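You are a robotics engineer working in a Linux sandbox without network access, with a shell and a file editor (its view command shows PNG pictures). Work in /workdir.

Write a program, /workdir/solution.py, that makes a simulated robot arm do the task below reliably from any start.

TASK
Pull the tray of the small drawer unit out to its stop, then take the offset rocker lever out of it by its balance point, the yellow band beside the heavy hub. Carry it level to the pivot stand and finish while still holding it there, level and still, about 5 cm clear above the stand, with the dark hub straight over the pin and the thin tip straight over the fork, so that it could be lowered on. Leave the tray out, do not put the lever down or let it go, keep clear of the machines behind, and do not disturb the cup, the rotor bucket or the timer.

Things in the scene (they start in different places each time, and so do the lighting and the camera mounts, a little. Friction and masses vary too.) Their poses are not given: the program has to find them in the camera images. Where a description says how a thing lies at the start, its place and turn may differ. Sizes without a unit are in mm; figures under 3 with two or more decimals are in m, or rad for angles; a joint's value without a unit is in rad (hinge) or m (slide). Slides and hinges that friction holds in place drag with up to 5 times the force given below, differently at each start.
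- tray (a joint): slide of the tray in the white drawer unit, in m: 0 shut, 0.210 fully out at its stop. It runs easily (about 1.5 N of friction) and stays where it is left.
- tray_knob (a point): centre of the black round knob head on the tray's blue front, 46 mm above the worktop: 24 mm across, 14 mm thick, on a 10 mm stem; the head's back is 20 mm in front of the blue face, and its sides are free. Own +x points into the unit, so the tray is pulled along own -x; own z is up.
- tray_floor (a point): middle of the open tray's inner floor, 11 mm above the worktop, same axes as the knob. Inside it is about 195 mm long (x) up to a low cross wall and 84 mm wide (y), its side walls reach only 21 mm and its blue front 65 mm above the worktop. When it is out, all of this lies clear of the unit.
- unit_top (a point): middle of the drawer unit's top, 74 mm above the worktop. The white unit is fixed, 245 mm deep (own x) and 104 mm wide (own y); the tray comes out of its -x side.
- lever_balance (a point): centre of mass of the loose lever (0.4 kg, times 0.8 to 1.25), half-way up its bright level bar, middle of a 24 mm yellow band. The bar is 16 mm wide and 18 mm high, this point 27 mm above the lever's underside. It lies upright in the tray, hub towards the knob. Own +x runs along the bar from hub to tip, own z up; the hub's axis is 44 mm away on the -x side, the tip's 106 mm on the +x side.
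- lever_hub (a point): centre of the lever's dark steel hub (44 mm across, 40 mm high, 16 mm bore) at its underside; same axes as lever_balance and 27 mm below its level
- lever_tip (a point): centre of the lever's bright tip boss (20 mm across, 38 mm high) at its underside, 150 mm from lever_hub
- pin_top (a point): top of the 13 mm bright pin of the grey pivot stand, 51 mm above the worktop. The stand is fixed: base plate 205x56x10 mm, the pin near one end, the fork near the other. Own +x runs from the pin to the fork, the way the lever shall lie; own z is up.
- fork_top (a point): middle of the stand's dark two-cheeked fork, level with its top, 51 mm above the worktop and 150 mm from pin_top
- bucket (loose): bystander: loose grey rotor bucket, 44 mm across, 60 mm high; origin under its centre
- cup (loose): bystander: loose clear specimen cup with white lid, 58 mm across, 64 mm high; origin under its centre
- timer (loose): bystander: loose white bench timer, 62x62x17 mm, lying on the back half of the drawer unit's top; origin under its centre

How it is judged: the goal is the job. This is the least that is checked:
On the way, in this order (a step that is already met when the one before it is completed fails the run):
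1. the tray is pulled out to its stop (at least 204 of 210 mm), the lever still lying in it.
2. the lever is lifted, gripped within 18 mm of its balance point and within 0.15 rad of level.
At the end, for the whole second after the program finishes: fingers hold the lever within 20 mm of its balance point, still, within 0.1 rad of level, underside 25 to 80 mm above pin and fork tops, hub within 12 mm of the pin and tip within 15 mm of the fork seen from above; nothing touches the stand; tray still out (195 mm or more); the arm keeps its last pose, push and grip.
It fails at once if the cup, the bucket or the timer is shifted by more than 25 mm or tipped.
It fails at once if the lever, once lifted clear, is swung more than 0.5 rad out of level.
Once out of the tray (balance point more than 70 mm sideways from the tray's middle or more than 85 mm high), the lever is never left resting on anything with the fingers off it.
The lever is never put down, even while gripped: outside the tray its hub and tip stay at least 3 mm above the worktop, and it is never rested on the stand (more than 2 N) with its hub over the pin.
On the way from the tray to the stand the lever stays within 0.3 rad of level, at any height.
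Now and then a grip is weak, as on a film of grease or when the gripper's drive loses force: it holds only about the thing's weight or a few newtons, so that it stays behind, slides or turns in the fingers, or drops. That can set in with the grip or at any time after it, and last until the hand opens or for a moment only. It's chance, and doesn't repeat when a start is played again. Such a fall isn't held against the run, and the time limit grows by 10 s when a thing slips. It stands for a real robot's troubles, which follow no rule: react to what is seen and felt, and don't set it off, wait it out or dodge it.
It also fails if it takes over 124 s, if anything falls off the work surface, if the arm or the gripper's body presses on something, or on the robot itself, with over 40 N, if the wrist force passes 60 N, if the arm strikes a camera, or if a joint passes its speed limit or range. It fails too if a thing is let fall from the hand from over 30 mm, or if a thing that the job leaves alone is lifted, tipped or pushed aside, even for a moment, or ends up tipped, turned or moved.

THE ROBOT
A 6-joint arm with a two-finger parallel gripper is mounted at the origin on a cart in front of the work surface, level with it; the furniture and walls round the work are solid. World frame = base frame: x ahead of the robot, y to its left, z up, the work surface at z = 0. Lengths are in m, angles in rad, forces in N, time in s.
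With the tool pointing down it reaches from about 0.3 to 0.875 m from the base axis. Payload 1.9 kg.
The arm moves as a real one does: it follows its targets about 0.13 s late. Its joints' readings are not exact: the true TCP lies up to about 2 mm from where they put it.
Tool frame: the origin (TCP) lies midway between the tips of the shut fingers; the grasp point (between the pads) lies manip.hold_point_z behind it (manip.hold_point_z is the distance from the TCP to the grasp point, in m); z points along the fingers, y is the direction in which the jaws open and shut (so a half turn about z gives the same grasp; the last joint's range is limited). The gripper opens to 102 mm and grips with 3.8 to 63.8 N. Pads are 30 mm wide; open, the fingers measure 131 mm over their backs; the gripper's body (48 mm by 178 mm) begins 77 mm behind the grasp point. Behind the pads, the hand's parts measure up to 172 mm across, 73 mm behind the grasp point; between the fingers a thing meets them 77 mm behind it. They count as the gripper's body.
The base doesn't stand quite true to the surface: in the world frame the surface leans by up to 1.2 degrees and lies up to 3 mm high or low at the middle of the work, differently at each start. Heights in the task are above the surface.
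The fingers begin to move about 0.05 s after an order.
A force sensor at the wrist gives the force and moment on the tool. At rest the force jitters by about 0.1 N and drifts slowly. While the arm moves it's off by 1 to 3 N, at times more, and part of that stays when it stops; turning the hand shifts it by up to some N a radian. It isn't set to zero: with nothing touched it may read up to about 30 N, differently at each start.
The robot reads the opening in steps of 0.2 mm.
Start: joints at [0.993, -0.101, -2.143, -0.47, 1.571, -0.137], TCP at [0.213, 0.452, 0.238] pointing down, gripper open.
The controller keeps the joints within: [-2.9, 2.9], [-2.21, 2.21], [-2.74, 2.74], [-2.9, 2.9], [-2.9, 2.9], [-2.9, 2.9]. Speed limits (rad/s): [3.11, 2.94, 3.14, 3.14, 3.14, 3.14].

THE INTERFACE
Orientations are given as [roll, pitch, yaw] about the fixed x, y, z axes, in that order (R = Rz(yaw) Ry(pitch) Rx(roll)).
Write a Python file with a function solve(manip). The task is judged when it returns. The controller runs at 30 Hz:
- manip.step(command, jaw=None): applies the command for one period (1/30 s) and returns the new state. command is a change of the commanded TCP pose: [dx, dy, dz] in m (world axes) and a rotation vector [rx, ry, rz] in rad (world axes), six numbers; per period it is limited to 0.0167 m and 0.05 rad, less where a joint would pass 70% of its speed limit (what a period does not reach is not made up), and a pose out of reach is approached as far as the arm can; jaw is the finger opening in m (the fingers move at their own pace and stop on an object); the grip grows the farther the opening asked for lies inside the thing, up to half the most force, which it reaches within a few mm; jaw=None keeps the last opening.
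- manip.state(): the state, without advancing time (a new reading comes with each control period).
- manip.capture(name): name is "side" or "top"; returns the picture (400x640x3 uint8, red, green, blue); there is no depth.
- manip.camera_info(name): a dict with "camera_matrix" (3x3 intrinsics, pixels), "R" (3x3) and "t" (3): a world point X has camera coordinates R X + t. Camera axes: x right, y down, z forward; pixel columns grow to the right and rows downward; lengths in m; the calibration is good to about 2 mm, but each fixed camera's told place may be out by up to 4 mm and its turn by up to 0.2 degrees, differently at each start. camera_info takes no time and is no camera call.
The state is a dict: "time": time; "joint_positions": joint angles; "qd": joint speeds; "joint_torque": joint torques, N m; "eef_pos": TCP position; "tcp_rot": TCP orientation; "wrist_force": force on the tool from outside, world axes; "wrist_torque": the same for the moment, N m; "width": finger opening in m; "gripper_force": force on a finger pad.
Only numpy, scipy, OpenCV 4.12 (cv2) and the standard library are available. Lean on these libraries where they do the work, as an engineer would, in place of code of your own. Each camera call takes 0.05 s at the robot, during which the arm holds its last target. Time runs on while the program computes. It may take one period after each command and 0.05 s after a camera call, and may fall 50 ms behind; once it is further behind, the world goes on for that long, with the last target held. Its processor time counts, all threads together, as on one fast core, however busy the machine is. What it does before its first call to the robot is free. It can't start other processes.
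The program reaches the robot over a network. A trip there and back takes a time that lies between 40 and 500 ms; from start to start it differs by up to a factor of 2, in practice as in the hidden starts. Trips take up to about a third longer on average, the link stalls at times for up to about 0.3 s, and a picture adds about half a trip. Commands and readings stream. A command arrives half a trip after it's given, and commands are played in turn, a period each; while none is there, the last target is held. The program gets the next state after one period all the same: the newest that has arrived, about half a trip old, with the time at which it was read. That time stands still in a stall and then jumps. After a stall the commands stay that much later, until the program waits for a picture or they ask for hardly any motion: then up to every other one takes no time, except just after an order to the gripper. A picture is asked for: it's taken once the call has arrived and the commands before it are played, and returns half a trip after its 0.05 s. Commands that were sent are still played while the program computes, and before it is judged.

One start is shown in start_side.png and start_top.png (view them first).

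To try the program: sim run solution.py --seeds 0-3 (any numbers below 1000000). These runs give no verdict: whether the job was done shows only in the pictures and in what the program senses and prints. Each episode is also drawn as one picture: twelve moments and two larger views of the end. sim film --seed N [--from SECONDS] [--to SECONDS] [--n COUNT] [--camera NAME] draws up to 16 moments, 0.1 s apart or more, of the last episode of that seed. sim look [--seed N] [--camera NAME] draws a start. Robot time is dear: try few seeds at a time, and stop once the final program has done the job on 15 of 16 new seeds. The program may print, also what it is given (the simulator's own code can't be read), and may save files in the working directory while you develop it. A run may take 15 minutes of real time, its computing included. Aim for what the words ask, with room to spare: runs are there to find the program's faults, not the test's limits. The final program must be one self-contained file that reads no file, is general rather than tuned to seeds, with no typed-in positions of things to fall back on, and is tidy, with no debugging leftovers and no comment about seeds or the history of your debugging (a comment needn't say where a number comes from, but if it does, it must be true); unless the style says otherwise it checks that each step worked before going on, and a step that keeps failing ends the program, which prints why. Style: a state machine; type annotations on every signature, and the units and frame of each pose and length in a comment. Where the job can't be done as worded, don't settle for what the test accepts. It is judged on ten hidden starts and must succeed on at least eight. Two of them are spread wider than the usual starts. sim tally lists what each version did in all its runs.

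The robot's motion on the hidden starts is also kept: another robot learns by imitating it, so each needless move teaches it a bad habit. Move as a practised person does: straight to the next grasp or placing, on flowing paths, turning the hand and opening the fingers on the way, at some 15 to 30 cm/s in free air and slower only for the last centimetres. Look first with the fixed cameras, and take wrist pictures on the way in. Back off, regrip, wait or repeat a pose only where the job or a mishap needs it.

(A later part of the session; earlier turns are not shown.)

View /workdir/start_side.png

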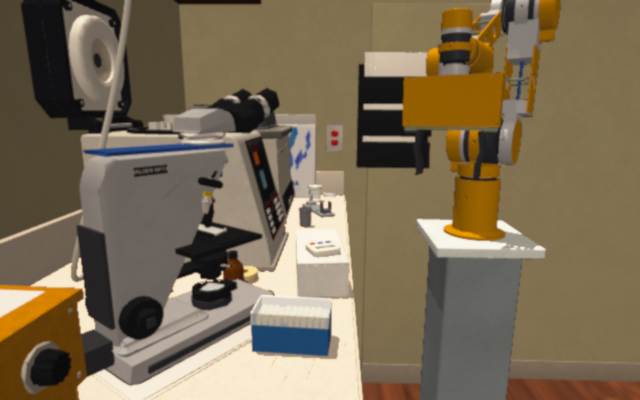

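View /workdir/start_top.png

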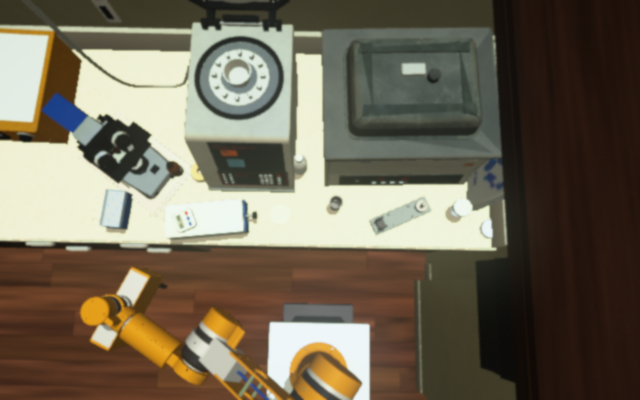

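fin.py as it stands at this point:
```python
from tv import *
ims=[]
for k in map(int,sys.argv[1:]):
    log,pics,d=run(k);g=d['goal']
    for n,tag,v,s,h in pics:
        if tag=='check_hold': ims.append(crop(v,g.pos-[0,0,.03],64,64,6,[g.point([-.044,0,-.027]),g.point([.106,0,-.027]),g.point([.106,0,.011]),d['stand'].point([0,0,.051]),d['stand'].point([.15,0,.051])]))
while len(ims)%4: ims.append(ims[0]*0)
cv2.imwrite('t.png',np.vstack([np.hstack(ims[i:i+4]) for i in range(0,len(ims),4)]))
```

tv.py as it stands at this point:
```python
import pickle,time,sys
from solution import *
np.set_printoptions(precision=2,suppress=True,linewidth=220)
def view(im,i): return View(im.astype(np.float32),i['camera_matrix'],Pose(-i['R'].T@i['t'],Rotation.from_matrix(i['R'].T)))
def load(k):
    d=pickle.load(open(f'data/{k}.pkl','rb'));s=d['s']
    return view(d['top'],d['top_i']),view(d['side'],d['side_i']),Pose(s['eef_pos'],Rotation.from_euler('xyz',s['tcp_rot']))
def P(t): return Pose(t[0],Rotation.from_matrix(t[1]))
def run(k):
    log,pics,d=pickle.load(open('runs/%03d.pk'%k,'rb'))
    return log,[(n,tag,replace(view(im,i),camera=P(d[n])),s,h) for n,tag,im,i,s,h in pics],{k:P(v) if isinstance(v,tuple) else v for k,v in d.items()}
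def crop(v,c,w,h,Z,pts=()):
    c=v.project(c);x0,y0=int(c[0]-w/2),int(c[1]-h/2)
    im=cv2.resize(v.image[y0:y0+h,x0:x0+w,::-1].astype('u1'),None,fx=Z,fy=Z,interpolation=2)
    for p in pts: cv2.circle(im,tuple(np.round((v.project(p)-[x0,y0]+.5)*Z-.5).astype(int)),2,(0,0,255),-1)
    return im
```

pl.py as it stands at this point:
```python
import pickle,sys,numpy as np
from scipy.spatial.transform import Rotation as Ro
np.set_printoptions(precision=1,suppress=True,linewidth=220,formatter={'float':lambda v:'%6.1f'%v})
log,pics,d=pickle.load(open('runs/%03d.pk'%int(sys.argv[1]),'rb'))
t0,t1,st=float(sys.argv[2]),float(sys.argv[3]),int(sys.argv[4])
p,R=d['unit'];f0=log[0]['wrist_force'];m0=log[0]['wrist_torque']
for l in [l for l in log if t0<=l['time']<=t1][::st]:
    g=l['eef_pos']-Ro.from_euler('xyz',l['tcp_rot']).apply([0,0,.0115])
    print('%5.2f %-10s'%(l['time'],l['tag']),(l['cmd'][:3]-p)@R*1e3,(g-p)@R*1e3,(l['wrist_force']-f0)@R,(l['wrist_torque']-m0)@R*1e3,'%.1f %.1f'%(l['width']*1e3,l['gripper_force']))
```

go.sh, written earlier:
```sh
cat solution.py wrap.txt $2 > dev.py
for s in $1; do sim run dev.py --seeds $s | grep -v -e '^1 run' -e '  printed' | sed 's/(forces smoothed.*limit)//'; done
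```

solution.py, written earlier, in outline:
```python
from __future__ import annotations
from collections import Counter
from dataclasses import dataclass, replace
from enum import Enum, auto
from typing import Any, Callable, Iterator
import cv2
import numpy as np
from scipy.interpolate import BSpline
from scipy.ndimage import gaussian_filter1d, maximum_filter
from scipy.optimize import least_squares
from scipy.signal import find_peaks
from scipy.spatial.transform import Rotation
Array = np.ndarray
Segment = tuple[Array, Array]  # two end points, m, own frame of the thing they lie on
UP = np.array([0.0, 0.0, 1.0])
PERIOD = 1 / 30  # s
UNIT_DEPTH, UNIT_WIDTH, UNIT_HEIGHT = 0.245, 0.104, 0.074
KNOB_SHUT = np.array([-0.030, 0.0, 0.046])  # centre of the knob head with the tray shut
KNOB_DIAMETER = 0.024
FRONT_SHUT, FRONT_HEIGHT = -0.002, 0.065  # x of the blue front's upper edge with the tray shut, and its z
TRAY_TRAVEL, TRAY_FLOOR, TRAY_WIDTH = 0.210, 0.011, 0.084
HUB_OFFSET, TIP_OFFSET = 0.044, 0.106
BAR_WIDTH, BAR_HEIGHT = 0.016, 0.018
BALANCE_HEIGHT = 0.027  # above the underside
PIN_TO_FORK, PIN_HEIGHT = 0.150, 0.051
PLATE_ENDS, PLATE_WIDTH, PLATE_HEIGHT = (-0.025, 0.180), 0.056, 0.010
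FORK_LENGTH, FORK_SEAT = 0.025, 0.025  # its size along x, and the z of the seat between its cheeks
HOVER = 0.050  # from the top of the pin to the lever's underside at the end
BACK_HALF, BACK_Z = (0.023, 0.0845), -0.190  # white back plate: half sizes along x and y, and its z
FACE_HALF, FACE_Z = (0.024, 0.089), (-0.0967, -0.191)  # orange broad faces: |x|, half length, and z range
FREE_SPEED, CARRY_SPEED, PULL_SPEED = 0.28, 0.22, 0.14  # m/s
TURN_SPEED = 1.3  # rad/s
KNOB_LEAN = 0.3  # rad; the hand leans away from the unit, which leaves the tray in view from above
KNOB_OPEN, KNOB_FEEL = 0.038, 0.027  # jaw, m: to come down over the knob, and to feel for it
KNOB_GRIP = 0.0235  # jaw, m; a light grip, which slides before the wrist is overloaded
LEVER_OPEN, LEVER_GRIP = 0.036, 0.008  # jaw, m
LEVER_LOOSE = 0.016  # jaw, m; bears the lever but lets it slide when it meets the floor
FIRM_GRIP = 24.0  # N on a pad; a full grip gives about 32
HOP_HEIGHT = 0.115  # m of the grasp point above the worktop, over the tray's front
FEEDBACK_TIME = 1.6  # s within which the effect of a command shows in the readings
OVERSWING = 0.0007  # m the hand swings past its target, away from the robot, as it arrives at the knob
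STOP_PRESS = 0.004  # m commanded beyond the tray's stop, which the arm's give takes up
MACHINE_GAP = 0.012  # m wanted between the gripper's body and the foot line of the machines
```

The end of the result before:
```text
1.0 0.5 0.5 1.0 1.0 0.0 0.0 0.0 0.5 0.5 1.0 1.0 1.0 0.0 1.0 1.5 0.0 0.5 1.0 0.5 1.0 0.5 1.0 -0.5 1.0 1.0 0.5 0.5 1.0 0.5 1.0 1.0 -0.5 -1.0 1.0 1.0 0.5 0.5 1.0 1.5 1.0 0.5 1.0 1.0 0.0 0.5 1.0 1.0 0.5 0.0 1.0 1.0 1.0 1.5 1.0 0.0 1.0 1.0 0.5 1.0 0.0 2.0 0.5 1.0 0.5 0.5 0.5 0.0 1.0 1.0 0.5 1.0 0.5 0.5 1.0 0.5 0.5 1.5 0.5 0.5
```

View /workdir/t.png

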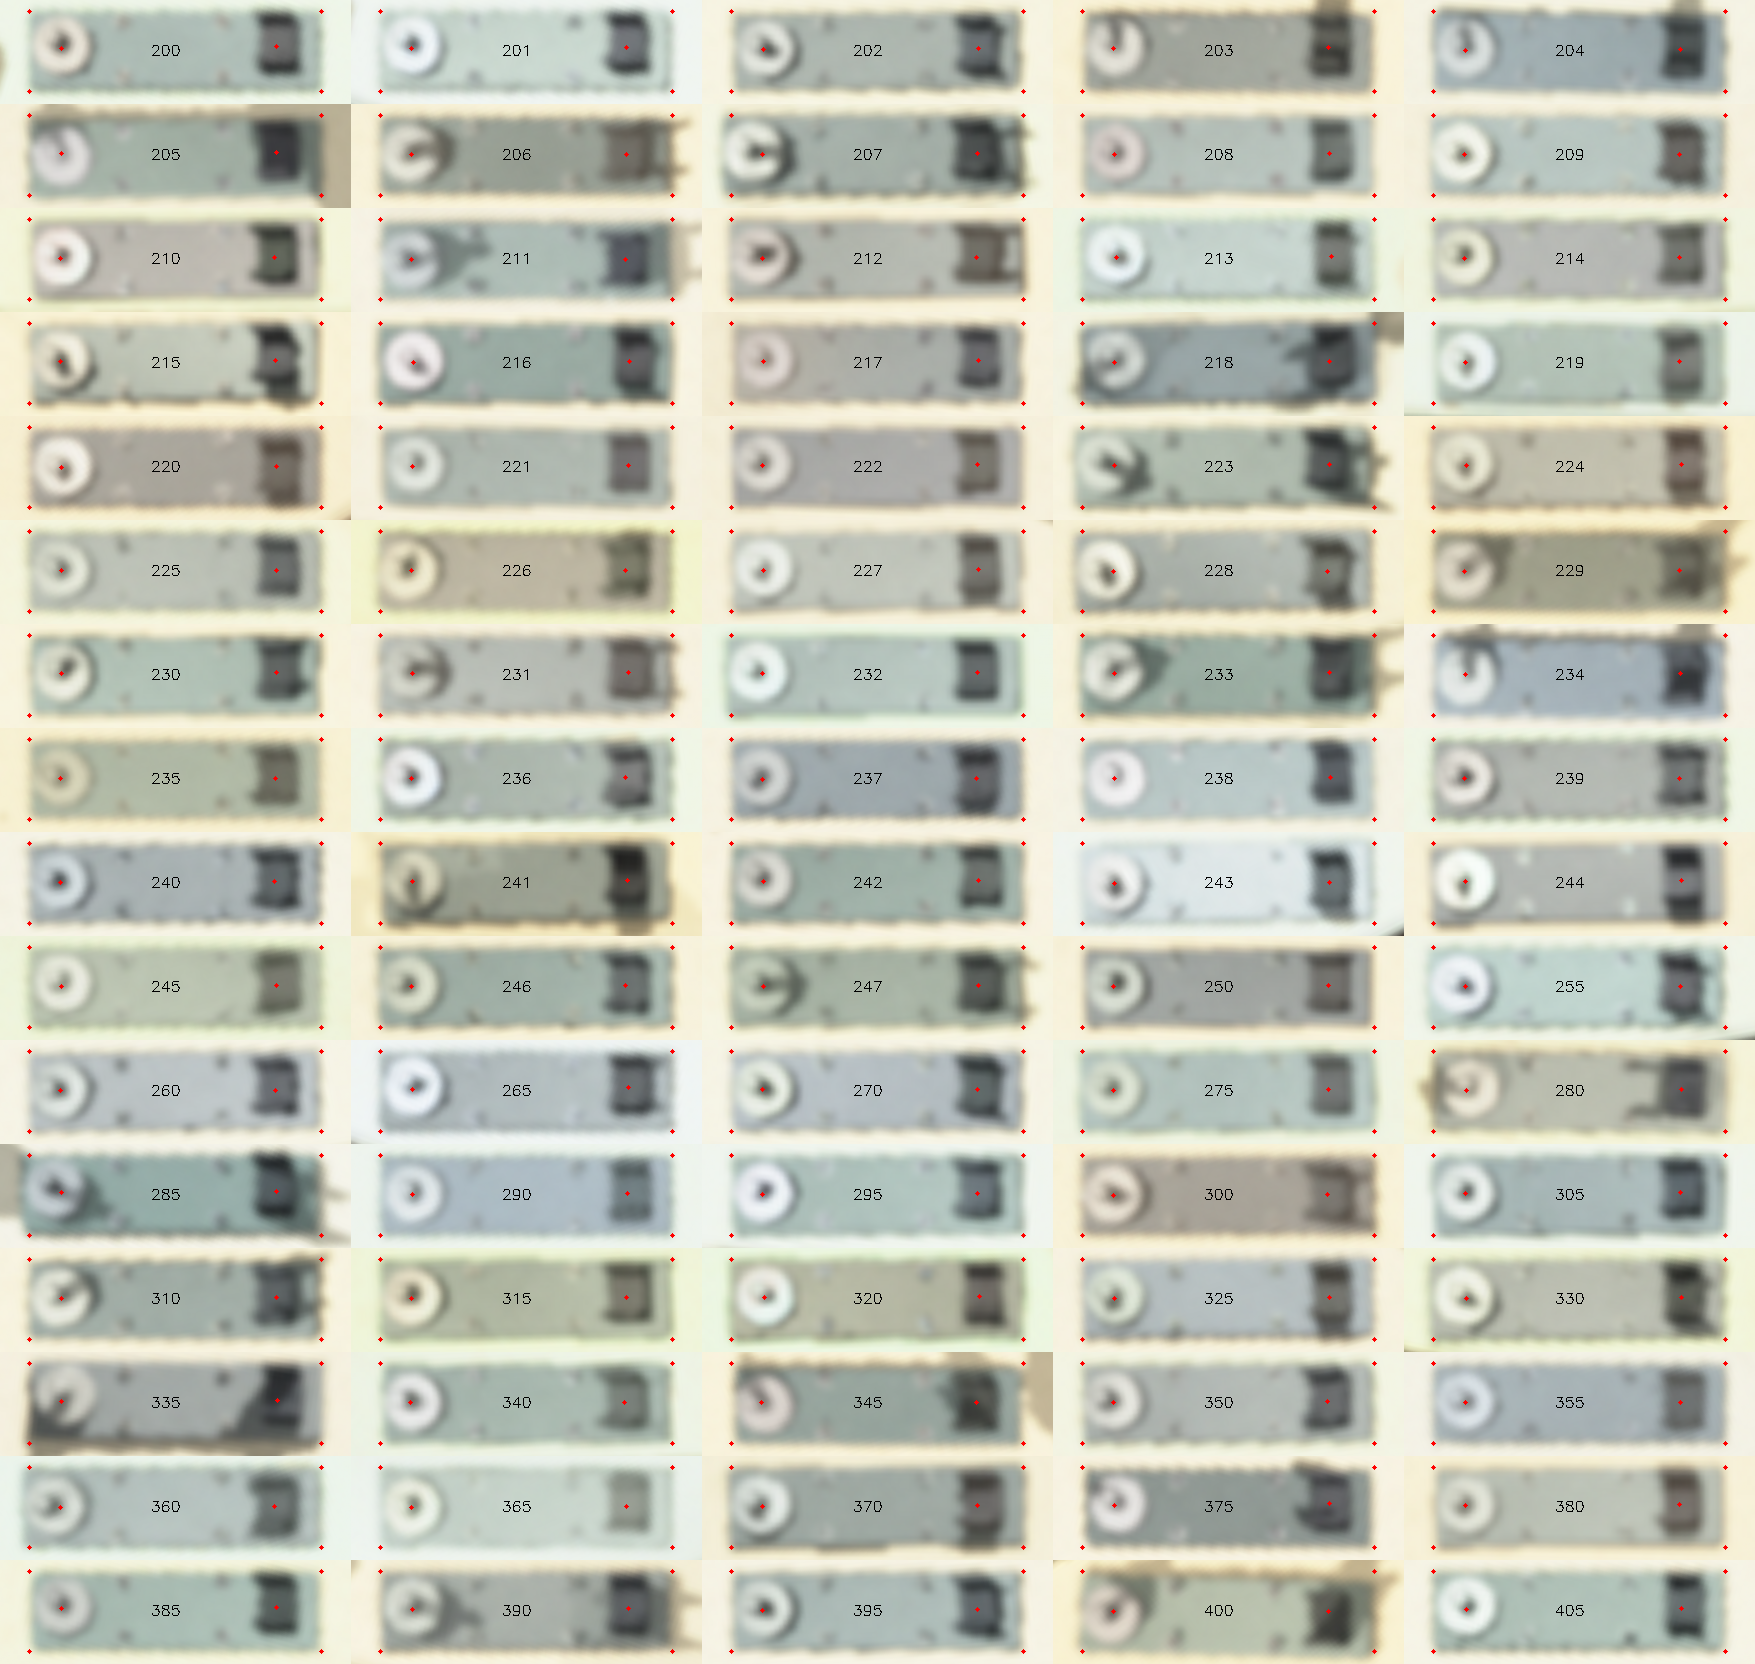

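```bash
cd /workdir; cat > h2.txt <<'E'
def _HOOK(r,c,jaw):
    if r.tag=='grip_lever' and jaw is not None and jaw<.0158 and not hasattr(r,'wk'):
        r.n=1
    if hasattr(r,'n') and not hasattr(r,'wk'):
        r.n+=1
        if r.n==12: r.wk=1; print('forced weak'); return c,0.0157
    return c,jaw
E
sh go.sh "340" h2.txt; sh go.sh "205 245 203 234 335 400"; python3 fin.py 17 18 19 20 21 22 23
```

View /workdir/t.png

```text
seed 340: stopped at 7.32 s: the arm or the gripper's body pressed on something with over 40 N (gripper body/arm wrist3 on water_bath_c14) (7.32 s, 0.16 s of it while the program computed)
  peaks : {'wrist_N': 43.95, 'joint_speed': 0.41}
    runs/017.pk
      1.2 survey     peak  0 F [-0.1 -0.1  0. ] w 101.9 g 0 open 0.4 lean 0.00 turn 0 stand [ 444.8 -446.9    3.5] yaw 1.62 goalshift [ 44.  -0. 128.]
      3.8 reach_knob peak  3 F [ 0.5 -2.4  1.2] w 38.0 g 0 
      5.7 grip_knob  peak  4 F [ 0.4  1.6 -1.6] w 23.8 g 11 in unit [-30.1  -0.   46.6]
seed 340 drawn, picture: /workdir/pics/film_32_340.png
seed 205: ran (20.92 s, 0.16 s of it while the program computed)
  peaks : {'wrist_N': 56.25, 'joint_speed': 0.39}
    runs/018.pk
      1.4 survey     peak  0 F [ 0.  -0.1 -0.1] w 101.9 g 0 open 1.8 lean 0.40 turn 0 stand [ 541.5 -305.1   -6.8] yaw 1.66 goalshift [ 44.7   7.4 128. ]
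      3.8 reach_knob peak  2 F [-0.7  1.   1. ] w 38.0 g 0 
      5.8 grip_knob  peak 15 F [-11.4  -2.7   7.7] w 23.8 g 8 in unit [-30.9   0.   46.4]
      8.0 pull       peak 55 F [-25.5   2.7  25.4] w 23.8 g 13 in unit [-194.     2.2   47.5]
      9.0 check_tray peak 38 F [ 0.8 20.9 -2.3] w 23.8 g 11 open 206.6 hand [-239.7    3.1   47.9] lever [-134.9   -3.4   38. ] -0.05
     10.9 reach_lever peak 21 F [ 1.  -0.  -2.2] w 35.9 g 0 
     11.8 grip_lever peak  2 F [-1.   0.2  2.1] w 15.9 g 32 
     12.1 carry      peak  6 F [ 2.1 -0.4  0.1] w 16.1 g 10 
     12.7 loosen     peak  5 F [ 0.6  0.3 -4.4] w 16.1 g 3 
     13.6 grip_lever peak  6 F [ 0.  -1.7 -0.2] w 15.9 g 32 
     16.4 carry      peak  7 F [ 1.1 -0.3 -5.6] w 15.9 g 32 
     17.6 check_hold peak  6 F [ 0.8 -0.1 -5.9] w 15.9 g 32 in stand [ 45.3   7.1 128.6] q6 -2.15
    end w 15.9 g 32
seed 205 drawn, picture: /workdir/pics/film_33_205.png
seed 245: ran (19.12 s, 0.18 s of it while the program computed)
  peaks : {'wrist_N': 19.1, 'joint_speed': 0.38}
    runs/019.pk
      1.7 survey     peak  0 F [0.1 0.  0.1] w 101.9 g 0 open 3.0 lean 0.40 turn 0 stand [ 538.7 -231.1    1.3] yaw 1.81 goalshift [ 45.1   4.4 128. ]
      4.1 reach_knob peak  3 F [-0.1  0.4  1.3] w 38.0 g 0 
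      6.0 grip_knob  peak 20 F [-15.4  -4.6  10.5] w 23.8 g 7 in unit [-32.4   0.   46.3]
      8.1 pull       peak 19 F [-2.5  6.4 -6.5] w 23.8 g 11 in unit [-197.     1.1   46.1]
      9.1 check_tray peak 10 F [ 1.5 17.8 -7.8] w 23.8 g 11 open 208.9 hand [-239.6    1.3   46.4] lever [-134.     0.1   38. ] -0.05
     11.0 reach_lever peak 20 F [-2.  -1.3 -1. ] w 35.9 g 0 
     12.0 grip_lever peak  4 F [-1.4 -1.1  0.9] w 15.9 g 32 
     14.7 carry      peak  9 F [-1.5 -2.8 -6. ] w 15.9 g 32 
     15.8 check_hold peak  7 F [-1.4 -1.9 -6.4] w 15.9 g 32 in stand [ 45.7   3.9 128.7] q6 -2.18
    end w 15.9 g 32
seed 245 drawn, picture: /workdir/pics/film_34_245.png
seed 203: ran (18.64 s, 0.15 s of it while the program computed)
  peaks : {'wrist_N': 20.51, 'joint_speed': 0.36}
    runs/020.pk
      1.4 survey     peak  0 F [-0.  -0.1 -0. ] w 101.9 g 0 open 3.7 lean -0.10 turn 0 stand [ 513.2 -402.1    7.4] yaw 1.33 goalshift [ 42.9   4.3 128. ]
      3.7 reach_knob peak  2 F [ 2.  -0.1  0.8] w 38.0 g 0 
      5.9 grip_knob  peak 18 F [-15.5  -2.    8. ] w 23.8 g 7 in unit [-32.9  -0.   46. ]
      7.8 pull       peak 16 F [-4.8  2.6 -2.5] w 23.8 g 11 in unit [-180.8    0.9   45.7]
      8.9 check_tray peak  7 F [  2.4  18.1 -10. ] w 23.8 g 11 open 207.9 hand [-240.4    1.2   45.9] lever [-134.5    4.5   38. ] -0.00
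     10.4 reach_lever peak 21 F [-2.1 -1.8  0.5] w 35.9 g 0 
     11.3 grip_lever peak  4 F [-1.2 -0.4 -1.1] w 15.9 g 32 
     14.6 carry      peak  8 F [-1.1 -0.5 -4.4] w 15.9 g 32 
     15.5 check_hold peak  6 F [-2.  -0.1 -5.1] w 15.9 g 32 in stand [ 43.8   4.3 128.4] q6 -2.08
    end w 15.9 g 32
seed 203 drawn, picture: /workdir/pics/film_35_203.png
seed 234: ran (17.61 s, 0.17 s of it while the program computed)
  peaks : {'wrist_N': 30.76, 'joint_speed': 0.36}
    runs/021.pk
      1.2 survey     peak  0 F [ 0.  0. -0.] w 101.9 g 0 open 2.4 lean 0.00 turn 0 stand [ 482.7 -265.3    2.4] yaw 1.68 goalshift [ 44.  -0. 128.]
      3.6 reach_knob peak  3 F [ 1.2 -2.1  1.2] w 38.0 g 0 
      5.5 grip_knob  peak 10 F [ 3.2  3.6 -5.4] w 23.8 g 6 in unit [-32.1   0.   46.7]
      7.5 pull       peak 32 F [ 13.5   7.7 -24.5] w 23.8 g 11 in unit [-189.4   -0.1   45.6]
      8.5 check_tray peak 29 F [ 14.5  12.8 -22.7] w 23.8 g 11 open 208.5 hand [-241.4   -0.1   45.5] lever [-136.6    1.7   38. ] 0.02
      9.9 reach_lever peak 30 F [-1.5  4.5  0.7] w 35.9 g 0 
     10.7 grip_lever peak  5 F [-0.5  3.8 -0.9] w 15.9 g 32 
     13.4 carry      peak  8 F [-0.4  3.  -4.5] w 15.9 g 32 
     14.4 check_hold peak  6 F [-1.   2.4 -5. ] w 15.9 g 32 in stand [ 44.6  -0.4 128.6] q6 -2.25
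    end w 15.9 g 32
seed 234 drawn, picture: /workdir/pics/film_36_234.png
seed 335: ran (18.26 s, 0.14 s of it while the program computed)
  peaks : {'wrist_N': 24.43, 'joint_speed': 0.37}
    runs/022.pk
      1.5 survey     peak  0 F [ 0.1  0.1 -0. ] w 101.9 g 0 open 3.6 lean 0.00 turn 0 stand [ 491.4 -290.1    7. ] yaw 1.44 goalshift [ 44.  -0. 128.]
      3.8 reach_knob peak  3 F [-0.4 -1.2 -0.6] w 38.0 g 0 
      5.9 grip_knob  peak 24 F [-18.1  -3.1  15.9] w 23.8 g 9 in unit [-32.7  -0.   45.9]
      8.0 pull       peak 24 F [-4.9  7.6  1.2] w 23.8 g 11 in unit [-188.     1.3   45.3]
      9.1 check_tray peak  9 F [-1.  15.2 -2. ] w 23.8 g 11 open 208.6 hand [-240.3    1.7   45.1] lever [-131.7    0.4   38. ] -0.06
     10.5 reach_lever peak 16 F [0.3 2.1 1.4] w 35.9 g 0 
     11.4 grip_lever peak  3 F [0.1 0.2 3.3] w 15.9 g 32 
     14.2 carry      peak  9 F [-0.5  2.6 -4.3] w 15.9 g 32 
     15.0 check_hold peak  5 F [ 0.8  0.8 -3.6] w 15.9 g 32 in stand [ 45.    0.  128.2] q6 -2.02
    end w 15.9 g 32
seed 335 drawn, picture: /workdir/pics/film_37_335.png
seed 400: ran (16.47 s, 0.15 s of it while the program computed)
  peaks : {'wrist_N': 23.18, 'joint_speed': 0.38}
    runs/023.pk
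      1.0 survey     peak  0 F [-0.  -0.1 -0.1] w 101.9 g 0 open 1.8 lean 0.20 turn 0 stand [ 553.7 -265.2    1.3] yaw 2.20 goalshift [ 44.   0. 128.]
      3.3 reach_knob peak  3 F [ 0.5  0.3 -1.2] w 38.0 g 0 
      5.0 grip_knob  peak 18 F [-13.3  -2.4  10.9] w 23.8 g 8 in unit [-31.1   0.   46. ]
      7.1 pull       peak 16 F [ 0.2  4.4 -5.7] w 23.8 g 11 in unit [-212.8    0.9   45.5]
      7.8 check_tray peak  8 F [  6.1  18.3 -13. ] w 23.8 g 11 open 207.3 hand [-240.8    1.1   45.7] lever [-132.5    5.1   38. ] -0.02
      9.4 reach_lever peak 23 F [0.4 1.8 1.9] w 35.9 g 0 
     10.3 grip_lever peak  5 F [-0.8  1.9  4.8] w 15.9 g 32 
     13.1 carry      peak  9 F [-0.6  2.  -1.7] w 15.9 g 32 
     13.9 check_hold peak  3 F [-0.1  1.9 -1.8] w 15.9 g 32 in stand [ 44.5  -0.7 128.4] q6 -2.70
    end w 15.9 g 32
seed 400 drawn, picture: /workdir/pics/film_38_400.png
```

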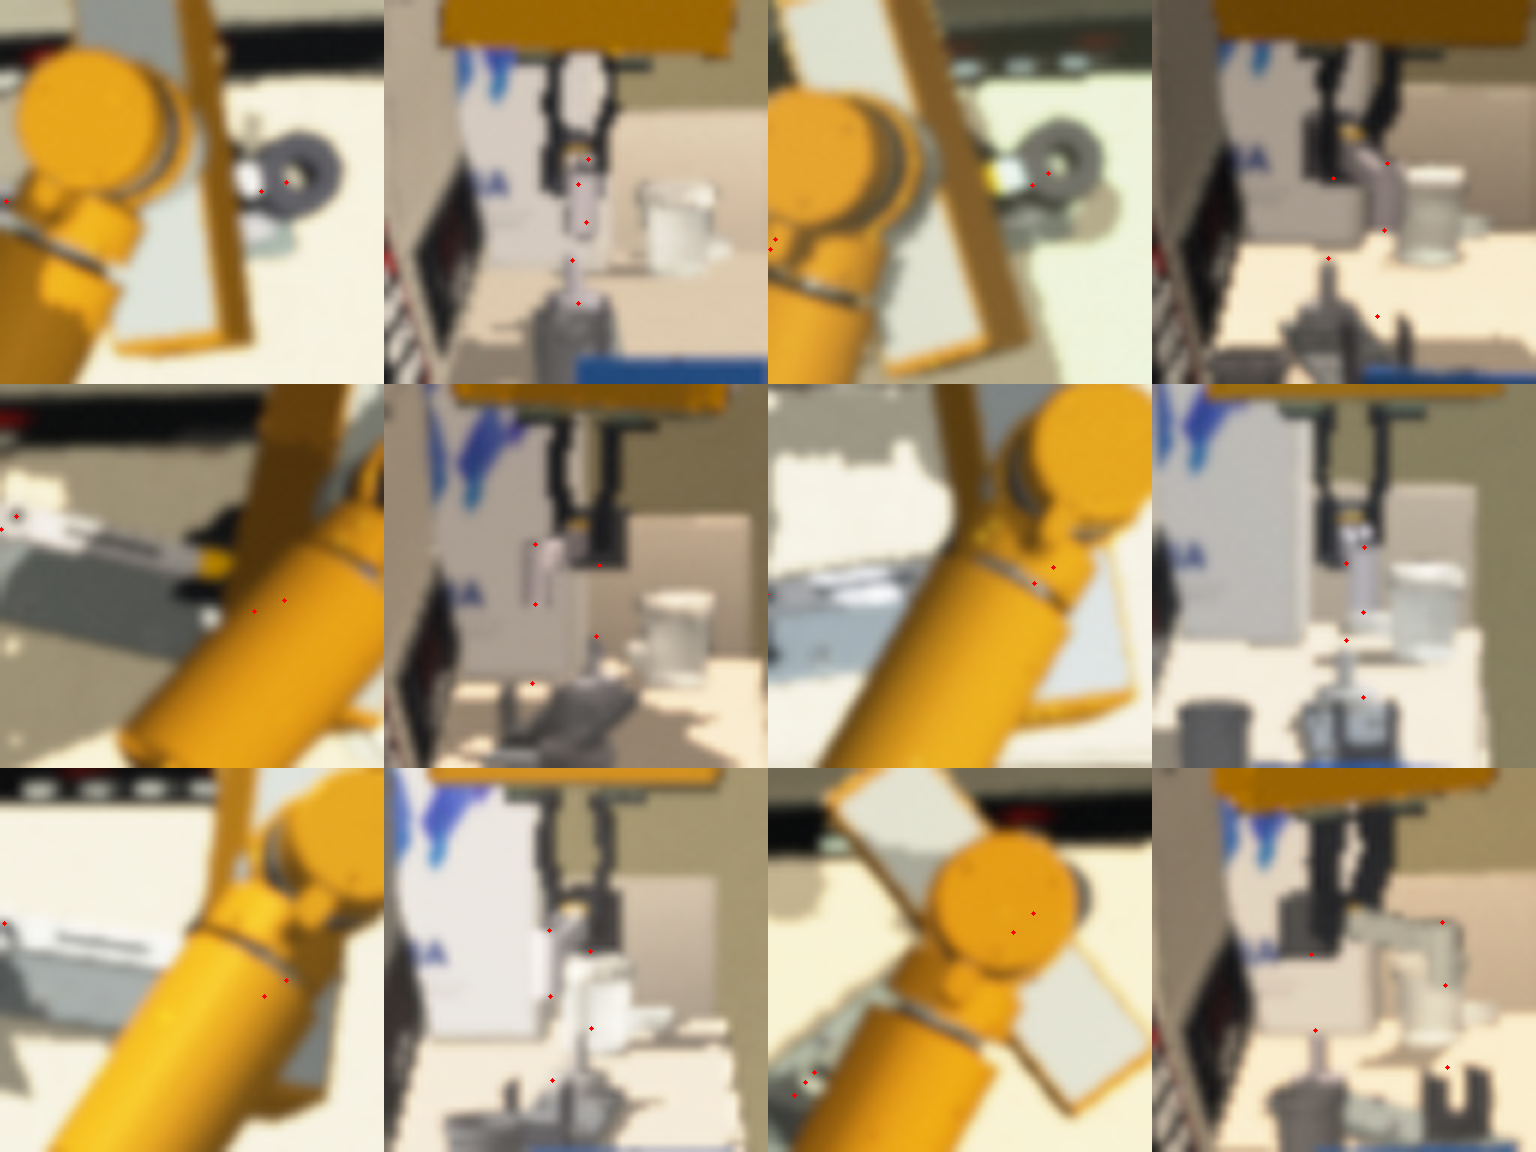

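```bash
cd /workdir; cat > kin.py <<'E'
from tv import *
import glob
Q=[];X=[]
for k in (12,14,18,23):
    log,_,_=run(k)
    for l in log[::10]: Q.append(l['joint_positions']);X.append(l['eef_pos'])
Q=np.array(Q);X=np.array(X);Ro=Rotation
def fk(q,p):
    q=np.atleast_2d(q);e=lambda a,v:Ro.from_euler(a,v[:,None])
    R1=e('z',q[:,0]);R2=R1*e('y',q[:,1]);R3=R2*e('y',-q[:,2]);R4=R3*e('y',q[:,3])
    R5=R4*e('z',S*(q[:,4]-np.pi/2))
    return R1.apply([p[0],p[1],p[2]])+R2.apply([p[3],0,p[4]])+R3.apply([p[5],0,p[6]])+R4.apply([p[7],0,p[8]])+R5.apply([p[9],p[10],0]),R5.apply([1,0,0])
for S in(-1,1):
    r=least_squares(lambda p:(fk(Q,p)[0]-X).ravel(),np.zeros(11));print(S,r.x*1e3,np.abs(r.fun).max())
    if np.abs(r.fun).max()<.003:break
for pos in ([.445,.0],[.46,-.06],[.46,.31]):
  for roll in (0,.2,.3,.4):
    z=(Ro.from_euler('y',-roll)*Ro.from_euler('x',.3)).apply([0,0,-1]);t=np.r_[pos,.046]+.0115*z
    o=least_squares(lambda q:np.r_[fk(np.r_[q,0],r.x)[0][0]-t,fk(np.r_[q,0],r.x)[1][0]-z],[0,.5,-2.3,-1.4,1.9]);print(pos,roll,o.x,'%.1e'%o.cost)
E
python3 kin.py; cat > t9.py <<'E'
from tv import *
import solution
ims=[]
for k in map(int,sys.argv[1:]):
    log,pics,d=pickle.load(open('runs/%03d.pk'%k,'rb'));s=pics[1][4];hand=Pose(s['eef_pos'],Rotation.from_euler('xyz',s['tcp_rot']))
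    E=[];fe=find_edges
    def spy(*a,**kw): e=fe(*a,**kw);E.append(e);return e
    solution.find_edges=spy
    a,b,u=survey(view(*pics[0][2:4]),view(*pics[1][2:4]),hand);solution.find_edges=fe
    print(k,u.pos*1e3,u.rot.as_euler('xyz',degrees=True));row=[]
    for v,p,es,w in ((a,hand,E[-5:-4],70),(b,hand,E[-4:-3],115),(a,u,E[-3:-2],100),(b,u,E[-2:],70)):
        c=np.vstack([e.pixels for e in es]).mean(0);x0,y0=int(c[0]-w/2),int(c[1]-45);Z=5
        im=cv2.resize(v.image[y0:y0+90,x0:x0+w,::-1].astype('u1'),None,fx=Z,fy=Z,interpolation=2)
        for e in es:
          for q,r in zip(e.pixels,e.misfit(v,p)): cv2.circle(im,tuple(np.round((q-[x0,y0]+.5)*Z-.5).astype(int)),2,(0,200,0) if abs(r)<.6 else (0,0,255),-1)
        row.append(im)
    ims.append(np.hstack(row))
cv2.imwrite('t.png',np.vstack(ims))
E
python3 t9.py 18 21 22; python3 pl.py 18 5.8 9.1 4
```

View /workdir/t.png

```text
-1 [  61.94   75.47  278.71  -37.2   339.02  -11.6   358.69  456.62  179.51 -236.73   -7.08] 0.027096513529241875
1 [ -0.    68.3  287.03  -0.   356.08   0.   359.13  -0.   211.22 240.    -0.  ] 1.5749423987188038e-10
[0.445, 0.0] 0 [-0.3   0.34 -2.47 -1.15  1.86] 5.8e-21
[0.445, 0.0] 0.2 [-0.34  0.5  -2.59 -1.6   1.92] 8.2e-21
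[0.445, 0.0] 0.3 [-0.35  0.63 -2.62 -1.85  1.96] 5.8e-17
[0.445, 0.0] 0.4 [-0.37  0.79 -2.62 -2.11  1.99] 3.1e-25
[0.46, -0.06] 0 [-0.41  0.35 -2.39 -1.05  1.84] 1.4e-19
[0.46, -0.06] 0.2 [-0.45  0.47 -2.51 -1.45  1.93] 1.8e-18
[0.46, -0.06] 0.3 [-0.48  0.57 -2.55 -1.67  1.97] 1.4e-17
[0.46, -0.06] 0.4 [-0.5   0.7  -2.57 -1.9   2.02] 1.9e-27
[0.46, 0.31] 0 [ 0.35  0.58 -2.25 -1.37  1.85] 1.1e-24
[0.46, 0.31] 0.2 [ 0.38  0.72 -2.31 -1.75  1.77] 3.1e-21
[0.46, 0.31] 0.3 [ 0.4   0.81 -2.32 -1.94  1.73] 4.7e-19
[0.46, 0.31] 0.4 [ 0.42  0.9  -2.31 -2.12  1.69] 1.3e-32
18 [471.7  267.68   3.79] [ 0.25 -1.02 88.42]
21 [470.79 289.46   3.83] [-0.11 -0.15 88.24]
22 [466.26 291.61   0.96] [ 0.    0.6  89.18]
 5.80 grip_knob  [ -31.8   -0.4   46.0] [ -31.0   -0.1   46.4] [  -1.9   11.9    8.1] [2430.4  130.8  747.5] 24.0 5.9
 5.96 pull       [ -32.0   -0.2   46.2] [ -30.8    0.0   46.4] [  -1.9   10.8    8.2] [2243.9  134.6  661.6] 23.8 11.3
 6.09 pull       [ -36.1   -0.0   46.4] [ -30.8    0.0   46.4] [  -1.9   10.8    8.3] [2245.5  127.9  653.0] 23.8 11.3
 6.20 pull       [ -47.9    0.0   46.4] [ -30.8    0.0   46.4] [  -1.9   10.8    8.3] [2235.2  124.8  652.2] 23.8 11.3
 6.30 pull       [ -65.7    0.0   46.4] [ -30.8    0.0   46.4] [  -1.9   10.8    8.3] [2256.1  131.2  644.2] 23.8 11.3
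 6.40 pull       [ -84.3    0.0   46.4] [ -30.8    0.0   46.4] [  -2.0   10.8    8.3] [2241.8  118.7  659.4] 23.8 11.3
 6.61 pull       [-103.0    0.0   46.4] [ -30.8    0.1   46.5] [   0.7    6.1    4.9] [1314.9 -177.6  344.5] 23.8 11.1
 6.72 pull       [-121.7    0.1   46.5] [ -33.2    0.2   46.5] [   3.8    0.1   -2.1] [ 236.9 -191.5  -67.9] 23.8 11.3
 6.86 pull       [-140.3    0.2   46.6] [ -43.8    0.3   46.7] [   4.0    3.6    1.6] [ 861.3 -482.4  136.6] 23.8 11.3
 7.03 pull       [-159.0    0.3   46.7] [ -66.3    0.5   46.9] [   2.8   11.8    7.9] [2352.9 -854.2  647.1] 23.8 11.4
 7.17 pull       [-177.7    0.5   46.9] [ -84.6    0.7   47.1] [   2.6   17.2   14.0] [3502.4 -1258.8  999.3] 23.8 11.8
 7.30 pull       [-196.3    0.7   47.1] [-102.8    0.9   47.3] [   3.9   22.5   21.0] [4599.8 -1741.4 1322.4] 23.8 12.6
 7.35 pull       [-214.0    0.9   47.3] [-109.7    1.0   47.4] [   3.8   24.2   23.8] [5023.7 -1923.5 1440.9] 23.8 12.9
 7.47 pull       [-228.2    1.0   47.4] [-126.9    1.2   47.6] [   3.0   27.6   29.7] [5990.2 -2307.4 1735.9] 23.8 14.4
 7.65 pull       [-237.8    1.2   47.6] [-151.1    1.4   47.9] [   4.2   34.6   37.8] [7240.7 -2841.9 2093.7] 23.8 17.3
 7.82 pull       [-242.7    1.4   47.8] [-174.3    1.7   48.2] [   4.3   38.2   41.8] [7951.8 -3181.6 2311.8] 24.0 19.0
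 7.95 pull       [-244.0    1.8   47.9] [-194.0    2.2   47.5] [   3.4   26.4   26.3] [5528.5 -1967.0 1600.2] 23.8 13.5
 8.09 check_tray [-244.0    1.9   47.8] [-212.8    2.4   47.5] [   4.0   28.4   26.9] [5753.3 -2020.7 1682.0] 23.8 14.0
 9.07 reach_lever [-244.0    1.9   47.8] [-239.7    3.1   47.9] [  21.8    0.6   -1.6] [ 190.3 -3830.7  -42.3] 23.8 11.2
```

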